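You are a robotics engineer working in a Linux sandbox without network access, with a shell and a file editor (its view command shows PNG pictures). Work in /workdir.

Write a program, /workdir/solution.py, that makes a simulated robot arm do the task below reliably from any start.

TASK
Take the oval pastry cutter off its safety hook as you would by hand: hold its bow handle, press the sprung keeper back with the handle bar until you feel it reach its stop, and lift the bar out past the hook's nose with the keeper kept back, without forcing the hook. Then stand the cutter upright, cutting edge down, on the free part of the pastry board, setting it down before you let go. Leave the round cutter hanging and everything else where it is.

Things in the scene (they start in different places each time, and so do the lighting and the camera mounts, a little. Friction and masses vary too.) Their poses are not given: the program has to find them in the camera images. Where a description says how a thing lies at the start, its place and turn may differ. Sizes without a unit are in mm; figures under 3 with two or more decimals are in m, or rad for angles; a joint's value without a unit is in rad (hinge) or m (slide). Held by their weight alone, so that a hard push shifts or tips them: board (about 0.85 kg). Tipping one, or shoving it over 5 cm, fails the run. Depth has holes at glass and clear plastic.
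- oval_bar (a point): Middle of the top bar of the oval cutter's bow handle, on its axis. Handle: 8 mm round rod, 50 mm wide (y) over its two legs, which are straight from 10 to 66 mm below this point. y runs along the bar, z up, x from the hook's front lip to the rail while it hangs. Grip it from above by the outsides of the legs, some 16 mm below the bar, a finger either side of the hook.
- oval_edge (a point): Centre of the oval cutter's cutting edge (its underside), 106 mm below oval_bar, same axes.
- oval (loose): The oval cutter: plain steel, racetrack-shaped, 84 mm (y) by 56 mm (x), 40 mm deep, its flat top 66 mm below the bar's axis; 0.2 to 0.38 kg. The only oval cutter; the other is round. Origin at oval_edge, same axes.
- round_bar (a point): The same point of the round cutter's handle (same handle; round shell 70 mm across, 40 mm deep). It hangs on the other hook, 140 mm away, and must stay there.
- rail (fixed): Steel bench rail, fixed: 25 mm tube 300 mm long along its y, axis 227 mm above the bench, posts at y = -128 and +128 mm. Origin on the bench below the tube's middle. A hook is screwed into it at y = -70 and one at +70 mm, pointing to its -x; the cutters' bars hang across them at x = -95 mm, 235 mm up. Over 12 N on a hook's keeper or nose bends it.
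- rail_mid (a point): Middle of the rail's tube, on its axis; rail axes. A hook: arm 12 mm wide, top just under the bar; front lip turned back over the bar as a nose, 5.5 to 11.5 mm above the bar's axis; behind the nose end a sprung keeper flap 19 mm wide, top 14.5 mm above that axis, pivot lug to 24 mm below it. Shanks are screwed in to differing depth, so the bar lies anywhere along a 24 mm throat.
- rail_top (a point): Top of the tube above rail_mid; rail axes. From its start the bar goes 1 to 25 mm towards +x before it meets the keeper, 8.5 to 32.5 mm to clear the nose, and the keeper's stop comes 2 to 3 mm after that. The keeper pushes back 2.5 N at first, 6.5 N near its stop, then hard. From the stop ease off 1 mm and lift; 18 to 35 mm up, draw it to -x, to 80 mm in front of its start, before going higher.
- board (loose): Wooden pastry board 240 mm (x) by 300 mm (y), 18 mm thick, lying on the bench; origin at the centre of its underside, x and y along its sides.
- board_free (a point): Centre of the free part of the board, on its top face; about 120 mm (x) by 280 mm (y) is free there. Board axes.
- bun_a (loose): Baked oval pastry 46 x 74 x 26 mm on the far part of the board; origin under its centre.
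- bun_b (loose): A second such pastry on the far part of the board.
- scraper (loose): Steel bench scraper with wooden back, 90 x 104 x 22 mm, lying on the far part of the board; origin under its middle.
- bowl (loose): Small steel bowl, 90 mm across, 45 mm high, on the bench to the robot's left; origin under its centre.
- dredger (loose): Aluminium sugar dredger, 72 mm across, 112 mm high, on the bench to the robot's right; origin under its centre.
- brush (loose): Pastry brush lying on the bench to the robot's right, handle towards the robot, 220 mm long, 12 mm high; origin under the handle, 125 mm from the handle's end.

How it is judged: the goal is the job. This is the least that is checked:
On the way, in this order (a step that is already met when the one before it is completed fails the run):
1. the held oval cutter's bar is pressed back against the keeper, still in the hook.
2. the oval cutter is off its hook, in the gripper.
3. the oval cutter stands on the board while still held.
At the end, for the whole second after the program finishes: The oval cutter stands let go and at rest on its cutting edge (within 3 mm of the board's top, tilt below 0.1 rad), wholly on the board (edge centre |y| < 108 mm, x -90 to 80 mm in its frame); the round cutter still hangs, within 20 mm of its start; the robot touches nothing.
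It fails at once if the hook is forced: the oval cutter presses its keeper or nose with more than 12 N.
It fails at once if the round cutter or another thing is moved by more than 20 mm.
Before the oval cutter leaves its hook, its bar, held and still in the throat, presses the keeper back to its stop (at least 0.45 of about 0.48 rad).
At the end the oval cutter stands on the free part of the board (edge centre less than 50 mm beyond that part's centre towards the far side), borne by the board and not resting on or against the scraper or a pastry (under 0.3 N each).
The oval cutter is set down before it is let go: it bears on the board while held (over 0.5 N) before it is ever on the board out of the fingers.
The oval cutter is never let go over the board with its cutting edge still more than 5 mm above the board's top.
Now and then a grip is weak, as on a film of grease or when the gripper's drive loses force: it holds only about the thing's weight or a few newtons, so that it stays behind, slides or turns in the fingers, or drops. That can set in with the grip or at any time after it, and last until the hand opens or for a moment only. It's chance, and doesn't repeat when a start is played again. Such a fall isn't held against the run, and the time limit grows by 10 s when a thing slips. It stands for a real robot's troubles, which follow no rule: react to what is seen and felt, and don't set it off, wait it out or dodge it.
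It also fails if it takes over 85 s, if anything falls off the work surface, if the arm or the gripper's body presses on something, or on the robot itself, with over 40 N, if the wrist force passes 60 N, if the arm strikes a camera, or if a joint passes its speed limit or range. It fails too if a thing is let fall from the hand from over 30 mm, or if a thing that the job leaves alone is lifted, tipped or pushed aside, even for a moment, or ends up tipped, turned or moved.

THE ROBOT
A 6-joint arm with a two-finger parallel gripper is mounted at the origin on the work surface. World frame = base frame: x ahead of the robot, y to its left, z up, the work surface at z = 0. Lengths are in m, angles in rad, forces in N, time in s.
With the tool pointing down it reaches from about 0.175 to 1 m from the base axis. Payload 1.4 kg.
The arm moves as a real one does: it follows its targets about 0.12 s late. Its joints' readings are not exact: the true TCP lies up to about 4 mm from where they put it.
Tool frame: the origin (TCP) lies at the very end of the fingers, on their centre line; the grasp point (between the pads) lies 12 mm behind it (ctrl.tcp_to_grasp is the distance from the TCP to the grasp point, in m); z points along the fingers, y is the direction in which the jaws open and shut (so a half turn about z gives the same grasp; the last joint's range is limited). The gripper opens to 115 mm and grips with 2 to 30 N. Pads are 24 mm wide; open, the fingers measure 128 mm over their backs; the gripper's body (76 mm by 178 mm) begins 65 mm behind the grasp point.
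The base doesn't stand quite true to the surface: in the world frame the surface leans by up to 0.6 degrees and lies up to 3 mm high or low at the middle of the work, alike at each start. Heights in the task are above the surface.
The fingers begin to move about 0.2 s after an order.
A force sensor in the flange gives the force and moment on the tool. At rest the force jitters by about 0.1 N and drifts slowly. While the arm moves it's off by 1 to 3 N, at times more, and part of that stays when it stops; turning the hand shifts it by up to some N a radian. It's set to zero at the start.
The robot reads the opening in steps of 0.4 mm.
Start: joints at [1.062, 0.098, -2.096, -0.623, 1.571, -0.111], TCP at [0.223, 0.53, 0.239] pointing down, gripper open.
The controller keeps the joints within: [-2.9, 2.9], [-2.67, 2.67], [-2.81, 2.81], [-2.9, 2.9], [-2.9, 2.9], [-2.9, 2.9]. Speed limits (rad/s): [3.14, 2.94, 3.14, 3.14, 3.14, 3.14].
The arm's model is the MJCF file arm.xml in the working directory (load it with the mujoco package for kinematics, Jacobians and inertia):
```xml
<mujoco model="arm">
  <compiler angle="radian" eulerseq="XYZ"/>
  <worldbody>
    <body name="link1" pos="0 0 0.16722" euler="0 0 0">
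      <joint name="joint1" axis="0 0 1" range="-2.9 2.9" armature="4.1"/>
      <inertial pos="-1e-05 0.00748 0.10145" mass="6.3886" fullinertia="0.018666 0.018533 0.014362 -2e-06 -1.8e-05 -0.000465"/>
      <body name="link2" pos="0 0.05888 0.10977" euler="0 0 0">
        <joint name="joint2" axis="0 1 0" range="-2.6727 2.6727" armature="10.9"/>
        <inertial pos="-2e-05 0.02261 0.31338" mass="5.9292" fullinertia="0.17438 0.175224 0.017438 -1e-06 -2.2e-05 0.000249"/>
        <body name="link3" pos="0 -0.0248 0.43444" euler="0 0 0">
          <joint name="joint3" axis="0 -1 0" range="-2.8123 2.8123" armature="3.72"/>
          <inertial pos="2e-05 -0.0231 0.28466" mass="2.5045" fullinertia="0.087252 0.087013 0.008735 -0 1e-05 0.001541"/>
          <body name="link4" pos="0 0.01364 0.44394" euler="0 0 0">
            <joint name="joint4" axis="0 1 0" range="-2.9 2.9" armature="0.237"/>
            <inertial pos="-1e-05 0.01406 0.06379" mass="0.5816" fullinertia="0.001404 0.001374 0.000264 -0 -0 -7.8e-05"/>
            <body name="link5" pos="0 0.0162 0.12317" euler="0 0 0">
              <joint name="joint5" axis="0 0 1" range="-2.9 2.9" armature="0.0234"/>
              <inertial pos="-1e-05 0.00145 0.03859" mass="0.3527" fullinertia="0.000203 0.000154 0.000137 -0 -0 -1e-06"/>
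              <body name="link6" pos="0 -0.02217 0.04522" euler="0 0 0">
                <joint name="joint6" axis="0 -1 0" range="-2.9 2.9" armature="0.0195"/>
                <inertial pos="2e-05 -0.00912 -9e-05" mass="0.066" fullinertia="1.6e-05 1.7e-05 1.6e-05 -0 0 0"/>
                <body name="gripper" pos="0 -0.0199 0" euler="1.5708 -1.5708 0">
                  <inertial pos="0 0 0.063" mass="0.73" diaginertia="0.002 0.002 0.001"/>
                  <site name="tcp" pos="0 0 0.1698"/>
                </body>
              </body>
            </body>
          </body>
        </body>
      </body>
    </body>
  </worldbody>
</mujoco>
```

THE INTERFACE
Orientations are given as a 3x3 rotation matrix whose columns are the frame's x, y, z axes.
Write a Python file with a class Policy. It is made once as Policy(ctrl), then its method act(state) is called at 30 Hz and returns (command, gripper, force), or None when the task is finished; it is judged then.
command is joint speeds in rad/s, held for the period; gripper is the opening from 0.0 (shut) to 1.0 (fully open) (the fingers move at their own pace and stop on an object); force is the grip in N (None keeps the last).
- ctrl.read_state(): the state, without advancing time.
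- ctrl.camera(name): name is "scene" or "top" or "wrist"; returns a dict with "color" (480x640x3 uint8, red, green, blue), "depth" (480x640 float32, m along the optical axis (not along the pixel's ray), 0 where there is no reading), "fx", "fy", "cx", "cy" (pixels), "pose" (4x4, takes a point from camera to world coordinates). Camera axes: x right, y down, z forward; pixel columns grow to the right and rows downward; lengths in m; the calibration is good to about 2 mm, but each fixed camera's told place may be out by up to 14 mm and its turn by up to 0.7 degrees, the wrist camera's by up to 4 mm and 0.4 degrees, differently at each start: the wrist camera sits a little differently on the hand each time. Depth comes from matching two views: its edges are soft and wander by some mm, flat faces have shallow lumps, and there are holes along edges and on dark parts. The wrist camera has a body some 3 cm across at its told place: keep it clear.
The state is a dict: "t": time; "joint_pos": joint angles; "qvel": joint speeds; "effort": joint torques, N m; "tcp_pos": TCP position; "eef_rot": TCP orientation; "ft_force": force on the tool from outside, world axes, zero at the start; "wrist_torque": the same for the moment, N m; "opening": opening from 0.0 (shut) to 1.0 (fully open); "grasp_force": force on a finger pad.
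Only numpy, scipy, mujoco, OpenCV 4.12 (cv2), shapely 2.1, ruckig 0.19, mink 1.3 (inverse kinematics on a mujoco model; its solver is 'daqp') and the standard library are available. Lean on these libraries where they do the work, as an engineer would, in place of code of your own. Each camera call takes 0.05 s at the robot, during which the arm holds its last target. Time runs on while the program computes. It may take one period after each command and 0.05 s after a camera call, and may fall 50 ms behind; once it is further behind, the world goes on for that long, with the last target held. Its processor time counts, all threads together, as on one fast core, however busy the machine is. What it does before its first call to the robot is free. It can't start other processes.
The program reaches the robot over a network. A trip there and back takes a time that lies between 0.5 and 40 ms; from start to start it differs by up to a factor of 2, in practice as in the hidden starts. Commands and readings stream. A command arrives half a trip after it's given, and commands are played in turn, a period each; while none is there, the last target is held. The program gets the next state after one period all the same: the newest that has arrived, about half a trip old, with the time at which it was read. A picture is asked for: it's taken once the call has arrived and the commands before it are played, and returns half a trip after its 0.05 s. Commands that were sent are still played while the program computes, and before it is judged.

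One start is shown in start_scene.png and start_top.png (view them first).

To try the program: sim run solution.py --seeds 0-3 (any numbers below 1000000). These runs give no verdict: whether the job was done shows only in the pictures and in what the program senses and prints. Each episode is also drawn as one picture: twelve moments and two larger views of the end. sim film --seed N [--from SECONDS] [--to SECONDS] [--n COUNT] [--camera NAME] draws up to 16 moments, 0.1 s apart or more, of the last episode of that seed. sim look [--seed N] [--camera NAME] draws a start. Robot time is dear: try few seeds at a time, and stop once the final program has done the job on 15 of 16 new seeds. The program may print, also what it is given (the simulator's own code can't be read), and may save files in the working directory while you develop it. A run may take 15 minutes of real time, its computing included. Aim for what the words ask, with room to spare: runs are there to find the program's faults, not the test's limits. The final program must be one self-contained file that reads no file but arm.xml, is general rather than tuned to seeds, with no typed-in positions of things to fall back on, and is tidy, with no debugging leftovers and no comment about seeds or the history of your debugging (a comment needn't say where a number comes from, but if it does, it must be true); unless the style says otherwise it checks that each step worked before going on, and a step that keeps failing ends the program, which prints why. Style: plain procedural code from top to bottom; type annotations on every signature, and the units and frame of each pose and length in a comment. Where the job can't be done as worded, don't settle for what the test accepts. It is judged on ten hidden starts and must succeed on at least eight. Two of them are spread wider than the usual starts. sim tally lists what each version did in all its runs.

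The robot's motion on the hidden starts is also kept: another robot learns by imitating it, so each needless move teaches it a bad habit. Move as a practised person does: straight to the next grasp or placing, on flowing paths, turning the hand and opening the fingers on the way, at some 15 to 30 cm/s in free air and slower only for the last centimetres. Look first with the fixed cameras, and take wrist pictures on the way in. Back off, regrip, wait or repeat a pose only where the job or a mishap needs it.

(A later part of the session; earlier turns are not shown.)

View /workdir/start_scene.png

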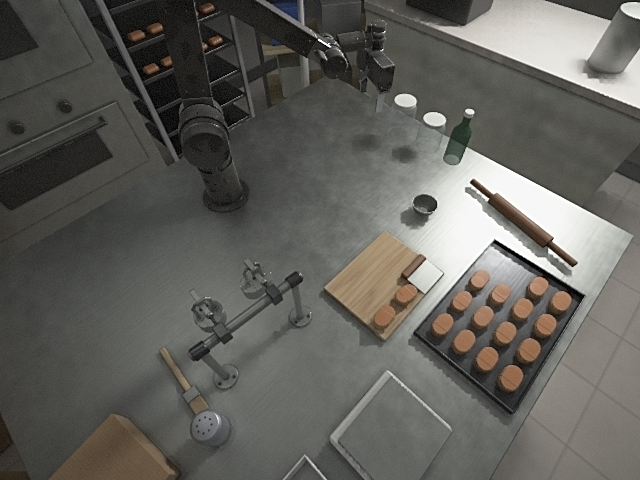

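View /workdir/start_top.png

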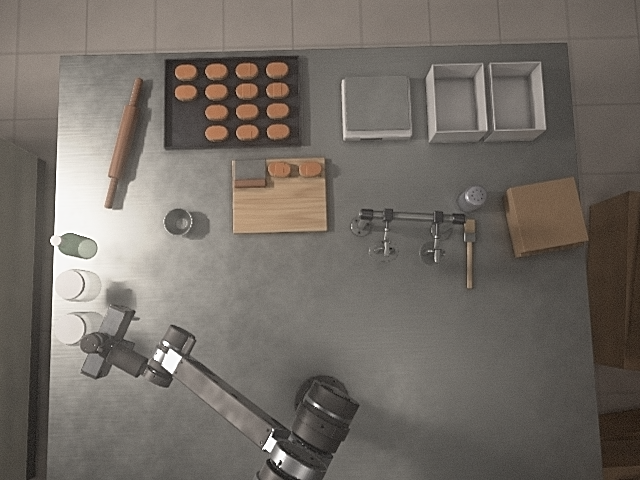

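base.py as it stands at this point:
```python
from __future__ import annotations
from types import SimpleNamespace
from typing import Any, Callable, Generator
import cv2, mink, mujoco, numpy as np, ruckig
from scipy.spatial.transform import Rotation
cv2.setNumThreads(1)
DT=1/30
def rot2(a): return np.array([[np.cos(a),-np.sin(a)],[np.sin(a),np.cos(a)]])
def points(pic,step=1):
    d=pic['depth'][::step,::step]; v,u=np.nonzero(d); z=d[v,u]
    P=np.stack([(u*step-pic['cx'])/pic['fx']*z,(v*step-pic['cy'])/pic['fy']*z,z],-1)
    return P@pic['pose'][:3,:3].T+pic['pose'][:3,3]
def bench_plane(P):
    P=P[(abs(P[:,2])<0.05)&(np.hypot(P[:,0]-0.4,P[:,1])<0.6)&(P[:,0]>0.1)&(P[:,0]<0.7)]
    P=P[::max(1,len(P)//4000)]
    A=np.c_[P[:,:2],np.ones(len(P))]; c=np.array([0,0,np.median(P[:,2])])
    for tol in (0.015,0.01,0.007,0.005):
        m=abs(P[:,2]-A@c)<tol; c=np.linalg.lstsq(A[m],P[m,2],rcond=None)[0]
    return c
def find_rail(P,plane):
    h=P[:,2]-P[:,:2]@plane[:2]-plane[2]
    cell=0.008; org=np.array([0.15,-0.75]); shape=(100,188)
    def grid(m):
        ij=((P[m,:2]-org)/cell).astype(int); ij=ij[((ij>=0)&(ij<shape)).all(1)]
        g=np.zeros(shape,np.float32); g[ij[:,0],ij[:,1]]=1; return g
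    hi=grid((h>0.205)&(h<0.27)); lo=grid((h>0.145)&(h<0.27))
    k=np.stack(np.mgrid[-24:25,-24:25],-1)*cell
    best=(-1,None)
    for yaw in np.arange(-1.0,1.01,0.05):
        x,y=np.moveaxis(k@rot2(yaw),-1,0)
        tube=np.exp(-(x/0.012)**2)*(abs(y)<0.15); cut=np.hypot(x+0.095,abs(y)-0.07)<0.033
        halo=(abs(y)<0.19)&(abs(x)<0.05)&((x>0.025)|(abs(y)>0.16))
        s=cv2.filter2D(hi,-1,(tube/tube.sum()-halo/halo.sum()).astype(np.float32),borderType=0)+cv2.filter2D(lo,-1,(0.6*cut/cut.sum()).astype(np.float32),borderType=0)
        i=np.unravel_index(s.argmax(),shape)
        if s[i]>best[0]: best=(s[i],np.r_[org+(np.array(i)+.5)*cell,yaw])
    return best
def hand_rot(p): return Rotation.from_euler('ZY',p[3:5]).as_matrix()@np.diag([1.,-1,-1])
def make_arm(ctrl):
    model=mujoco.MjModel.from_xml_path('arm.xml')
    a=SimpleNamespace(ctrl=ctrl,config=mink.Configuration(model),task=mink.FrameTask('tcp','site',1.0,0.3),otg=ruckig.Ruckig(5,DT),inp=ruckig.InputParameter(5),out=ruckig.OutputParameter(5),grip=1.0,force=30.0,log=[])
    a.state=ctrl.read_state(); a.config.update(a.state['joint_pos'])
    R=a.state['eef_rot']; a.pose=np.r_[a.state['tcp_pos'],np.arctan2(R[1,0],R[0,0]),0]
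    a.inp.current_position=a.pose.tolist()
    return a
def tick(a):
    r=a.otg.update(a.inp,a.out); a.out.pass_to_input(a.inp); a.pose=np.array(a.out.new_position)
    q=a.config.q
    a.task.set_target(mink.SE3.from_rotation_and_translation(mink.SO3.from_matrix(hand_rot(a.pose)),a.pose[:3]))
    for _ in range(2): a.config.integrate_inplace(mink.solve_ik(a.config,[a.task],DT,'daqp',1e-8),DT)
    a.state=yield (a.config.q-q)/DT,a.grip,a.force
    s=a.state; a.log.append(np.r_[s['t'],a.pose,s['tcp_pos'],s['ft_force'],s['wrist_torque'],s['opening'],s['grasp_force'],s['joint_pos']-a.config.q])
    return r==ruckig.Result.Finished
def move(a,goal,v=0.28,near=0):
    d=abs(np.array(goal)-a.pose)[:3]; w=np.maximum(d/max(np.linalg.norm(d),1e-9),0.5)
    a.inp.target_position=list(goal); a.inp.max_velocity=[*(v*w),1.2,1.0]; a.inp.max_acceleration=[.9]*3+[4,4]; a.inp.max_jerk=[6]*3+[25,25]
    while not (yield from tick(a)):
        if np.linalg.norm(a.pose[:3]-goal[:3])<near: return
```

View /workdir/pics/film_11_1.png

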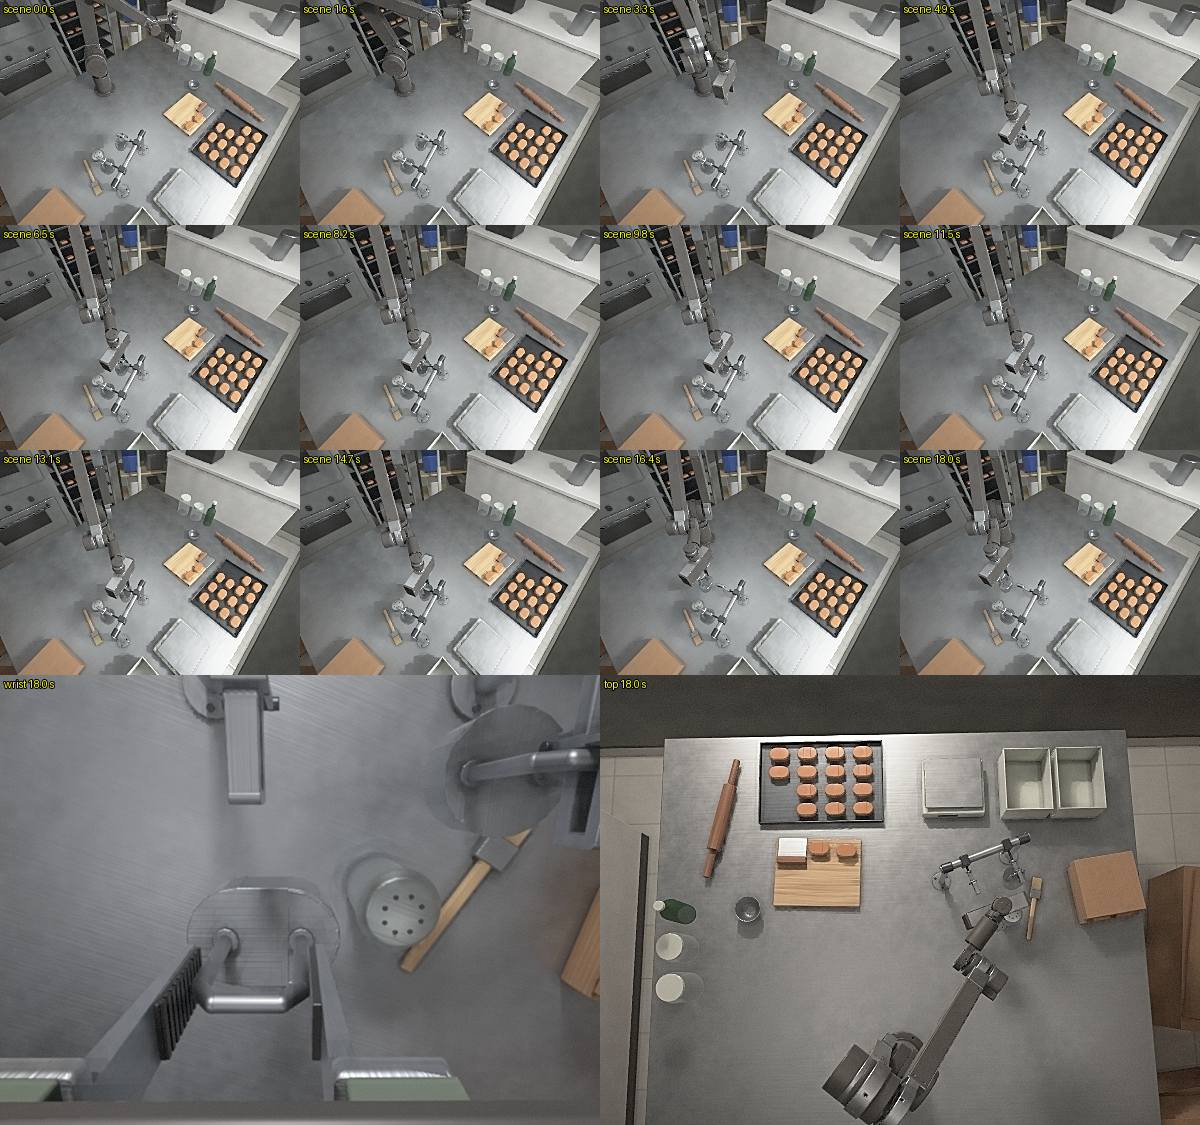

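```bash
cd /workdir; cat base.py | sed "s/s\['joint_pos'\]-a.config.q\]/s['joint_pos'],a.config.q,s['effort'],s['qvel']]/" > ident.py; cat >> ident.py <<'E'
import pickle
def creep(a,v):
    a.inp.control_interface=ruckig.ControlInterface.Velocity; a.inp.target_velocity=[*v,0,0]
    yield from tick(a)
    a.inp.control_interface=ruckig.ControlInterface.Position; a.inp.target_velocity=[0]*5
def job(a):
    yield from move(a,np.array([0.3,0.3,0.38,0.78,0]),near=0.03)
    yield from move(a,np.array([0.5,0.0,0.42,0,0]),near=0.03)
    yield from move(a,np.array([0.5,0.0,0.33,0,0]),v=0.12)
    for v,n in (([0,0,0],40),([.012,0,0],40),([.002,0,0],40),([-.01,0,0],3),([0,0,.01],45),([0,0,0],30),([0,0,-.004],60),([0,0,.004],60),([0,.004,0],40),([0,-.004,0],40),([0,0,0],20)):
        for i in range(n): yield from creep(a,v)
    pickle.dump(np.array(a.log),open('data/ident.pkl','wb'))
class Policy:
    def __init__(s,ctrl): s.a=make_arm(ctrl); s.g=job(s.a); s.started=False
    def act(s,st):
        try:
            if not s.started: s.started=True; return next(s.g)
            return s.g.send(st)
        except StopIteration: return None
E
sim run ident.py --seeds 1
cat > plot.py <<'E'
import numpy as np,cv2
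def plot(t,panels,fn,W=1600,H=230):
    out=[]
    for name,Y in panels:
        Y=np.asarray(Y,float).reshape(len(t),-1); im=np.full((H,W,3),255,np.uint8); lo,hi=np.nanmin(Y),np.nanmax(Y); hi+=1e-9
        X=lambda x:(50+(x-t[0])/(t[-1]-t[0])*(W-60)); Z=lambda y:H-15-(y-lo)/(hi-lo)*(H-30)
        st=10**np.floor(np.log10((hi-lo)/2)); st*=2 if (hi-lo)/st>10 else 1
        for y in np.arange(np.ceil(lo/st)*st,hi,st): cv2.line(im,(50,int(Z(y))),(W,int(Z(y))),(220,)*3); cv2.putText(im,f'{y:.3g}' if abs(y)>1e-9 else '0',(2,int(Z(y))+4),0,.4,(0,0,0))
        for x in np.arange(np.ceil(t[0]),t[-1]): cv2.line(im,(int(X(x)),0),(int(X(x)),H),(220,)*3); cv2.putText(im,f'{x:.0f}',(int(X(x)),H-2),0,.4,(0,0,0))
        for k,c in zip(range(Y.shape[1]),[(0,0,220),(0,150,0),(220,0,0),(0,150,220),(200,0,200),(0,0,0)]): cv2.polylines(im,[np.c_[X(t),Z(Y[:,k])].astype(np.int32)],False,c,1,cv2.LINE_AA)
        cv2.putText(im,name,(60,14),0,.5,(0,0,0)); out.append(im)
    cv2.imwrite(fn,np.vstack(out))
E
python -c "
from plot import *; import pickle
L=pickle.load(open('data/ident.pkl','rb')); L=L[-425:]; t=L[:,0]
q,qc,e=L[:,17:23],L[:,23:29],L[:,29:35]
d=lambda A:np.r_[A[:1],A[:1],A[:1],A[:-3]]
plot(t,[('cmd xyz mm',(L[:,1:4]-L[20,1:4])*1e3),('err xyz mm (3 ticks delayed)',(L[:,6:9]-d(L[:,1:4]))*1e3),('qc mrad',(qc-qc[20])[:,:4]*1e3),('q err mrad',(q-d(qc))[:,:4]*1e3),('effort',(e-e[20])[:,:4]),('F',L[:,9:12]-L[20,9:12])],'a.png')
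"
```

View /workdir/a.png

```text
seed 1: ran (18.87 s)
  peaks (forces smoothed over 0.04 s; joint_speed as a share of its limit): {'wrist_N': 1.07, 'joint_speed': 0.21}
seed 1 drawn, picture: /workdir/pics/film_12_1.png
1 run
```

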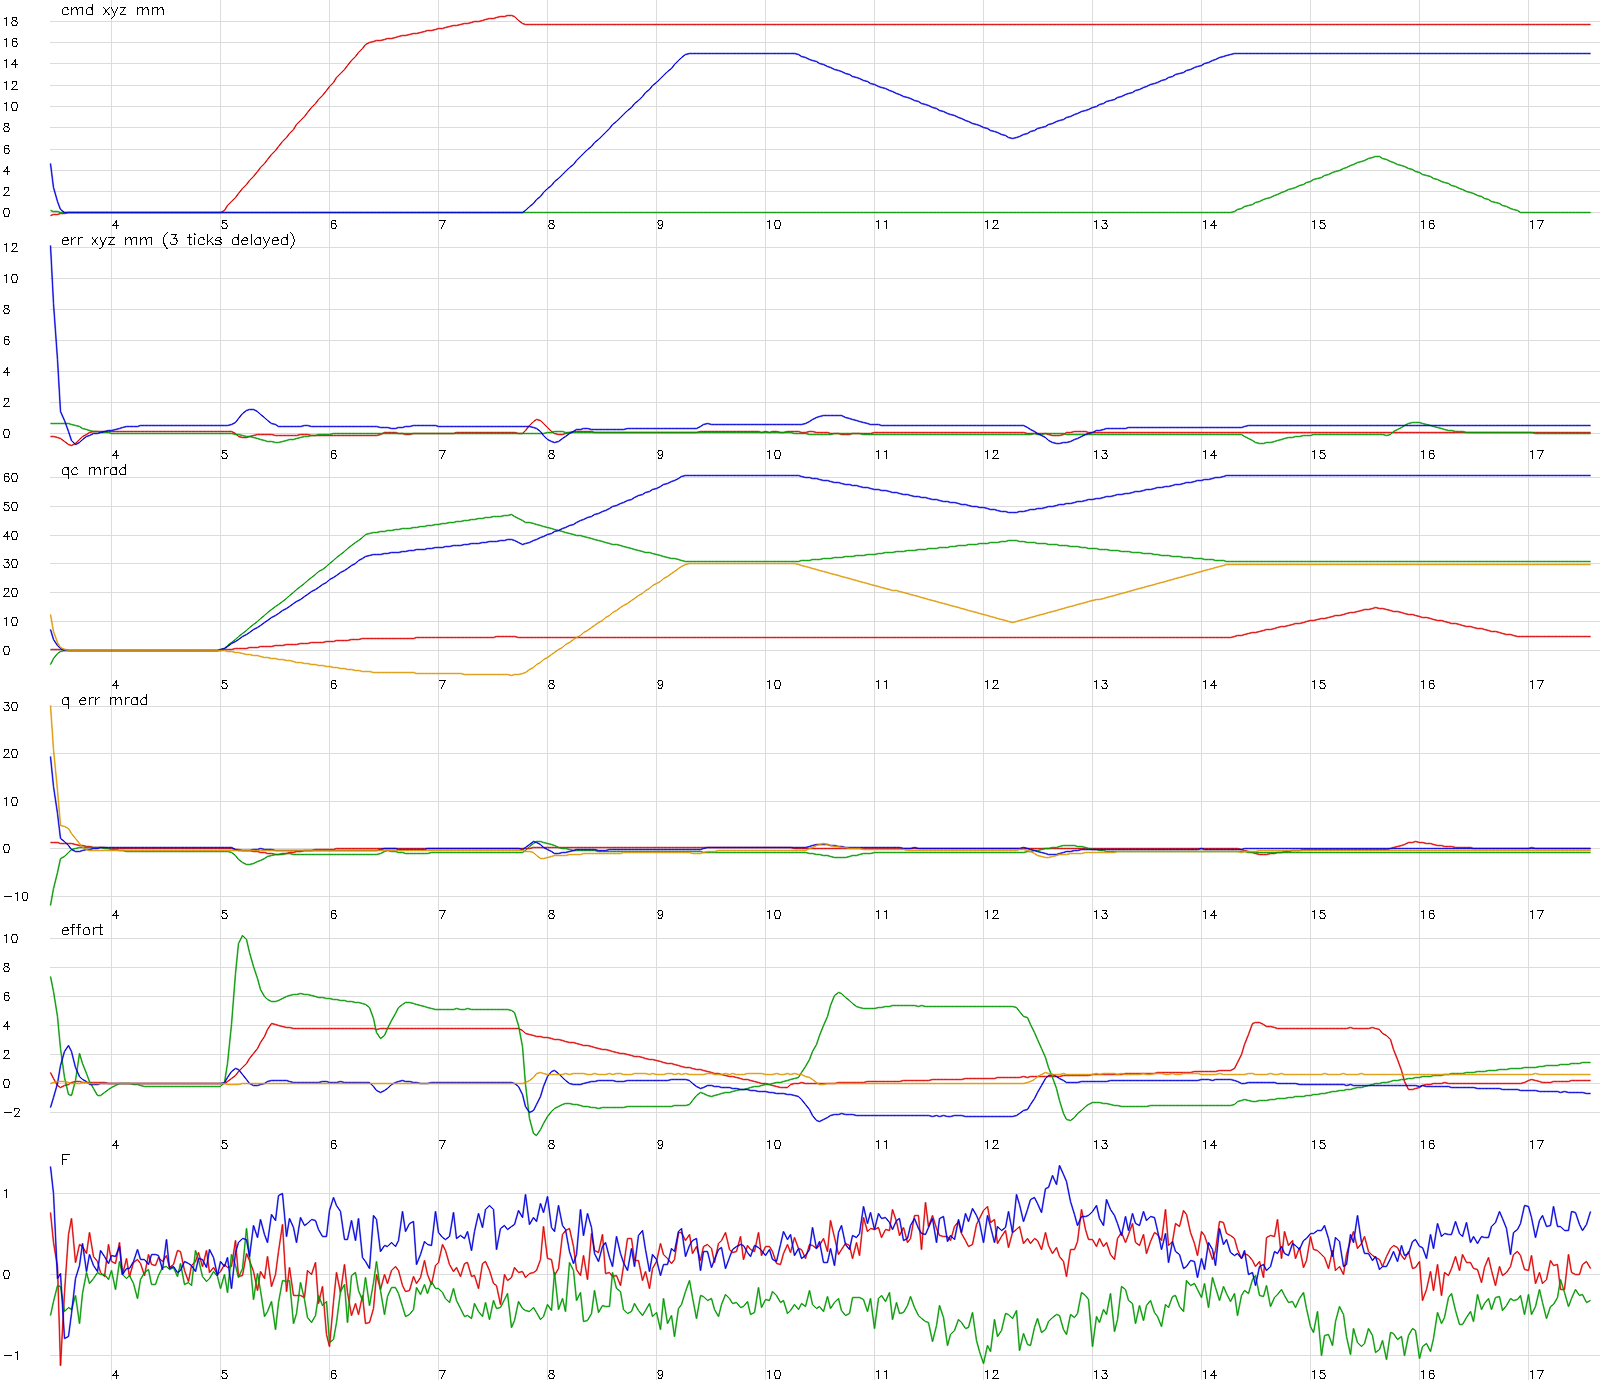

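```bash
cd /workdir; python -c "
from plot import *; import pickle
rail,pics,L,f0,p0,n0=pickle.load(open('data/p-268.pkl','rb')); L=L[n0-20:n0+275]; t=L[:,0]
plot(t,[('cmd',(L[:,1:4]-p0)*1e3),('err',(L[:,6:9]-L[:,1:4])*1e3),('q err',L[:,17:23]*1e3),('F',L[:,9:12]-f0),('M',L[:,12:15]-L[0,12:15])],'a.png')
"
```

View /workdir/a.png

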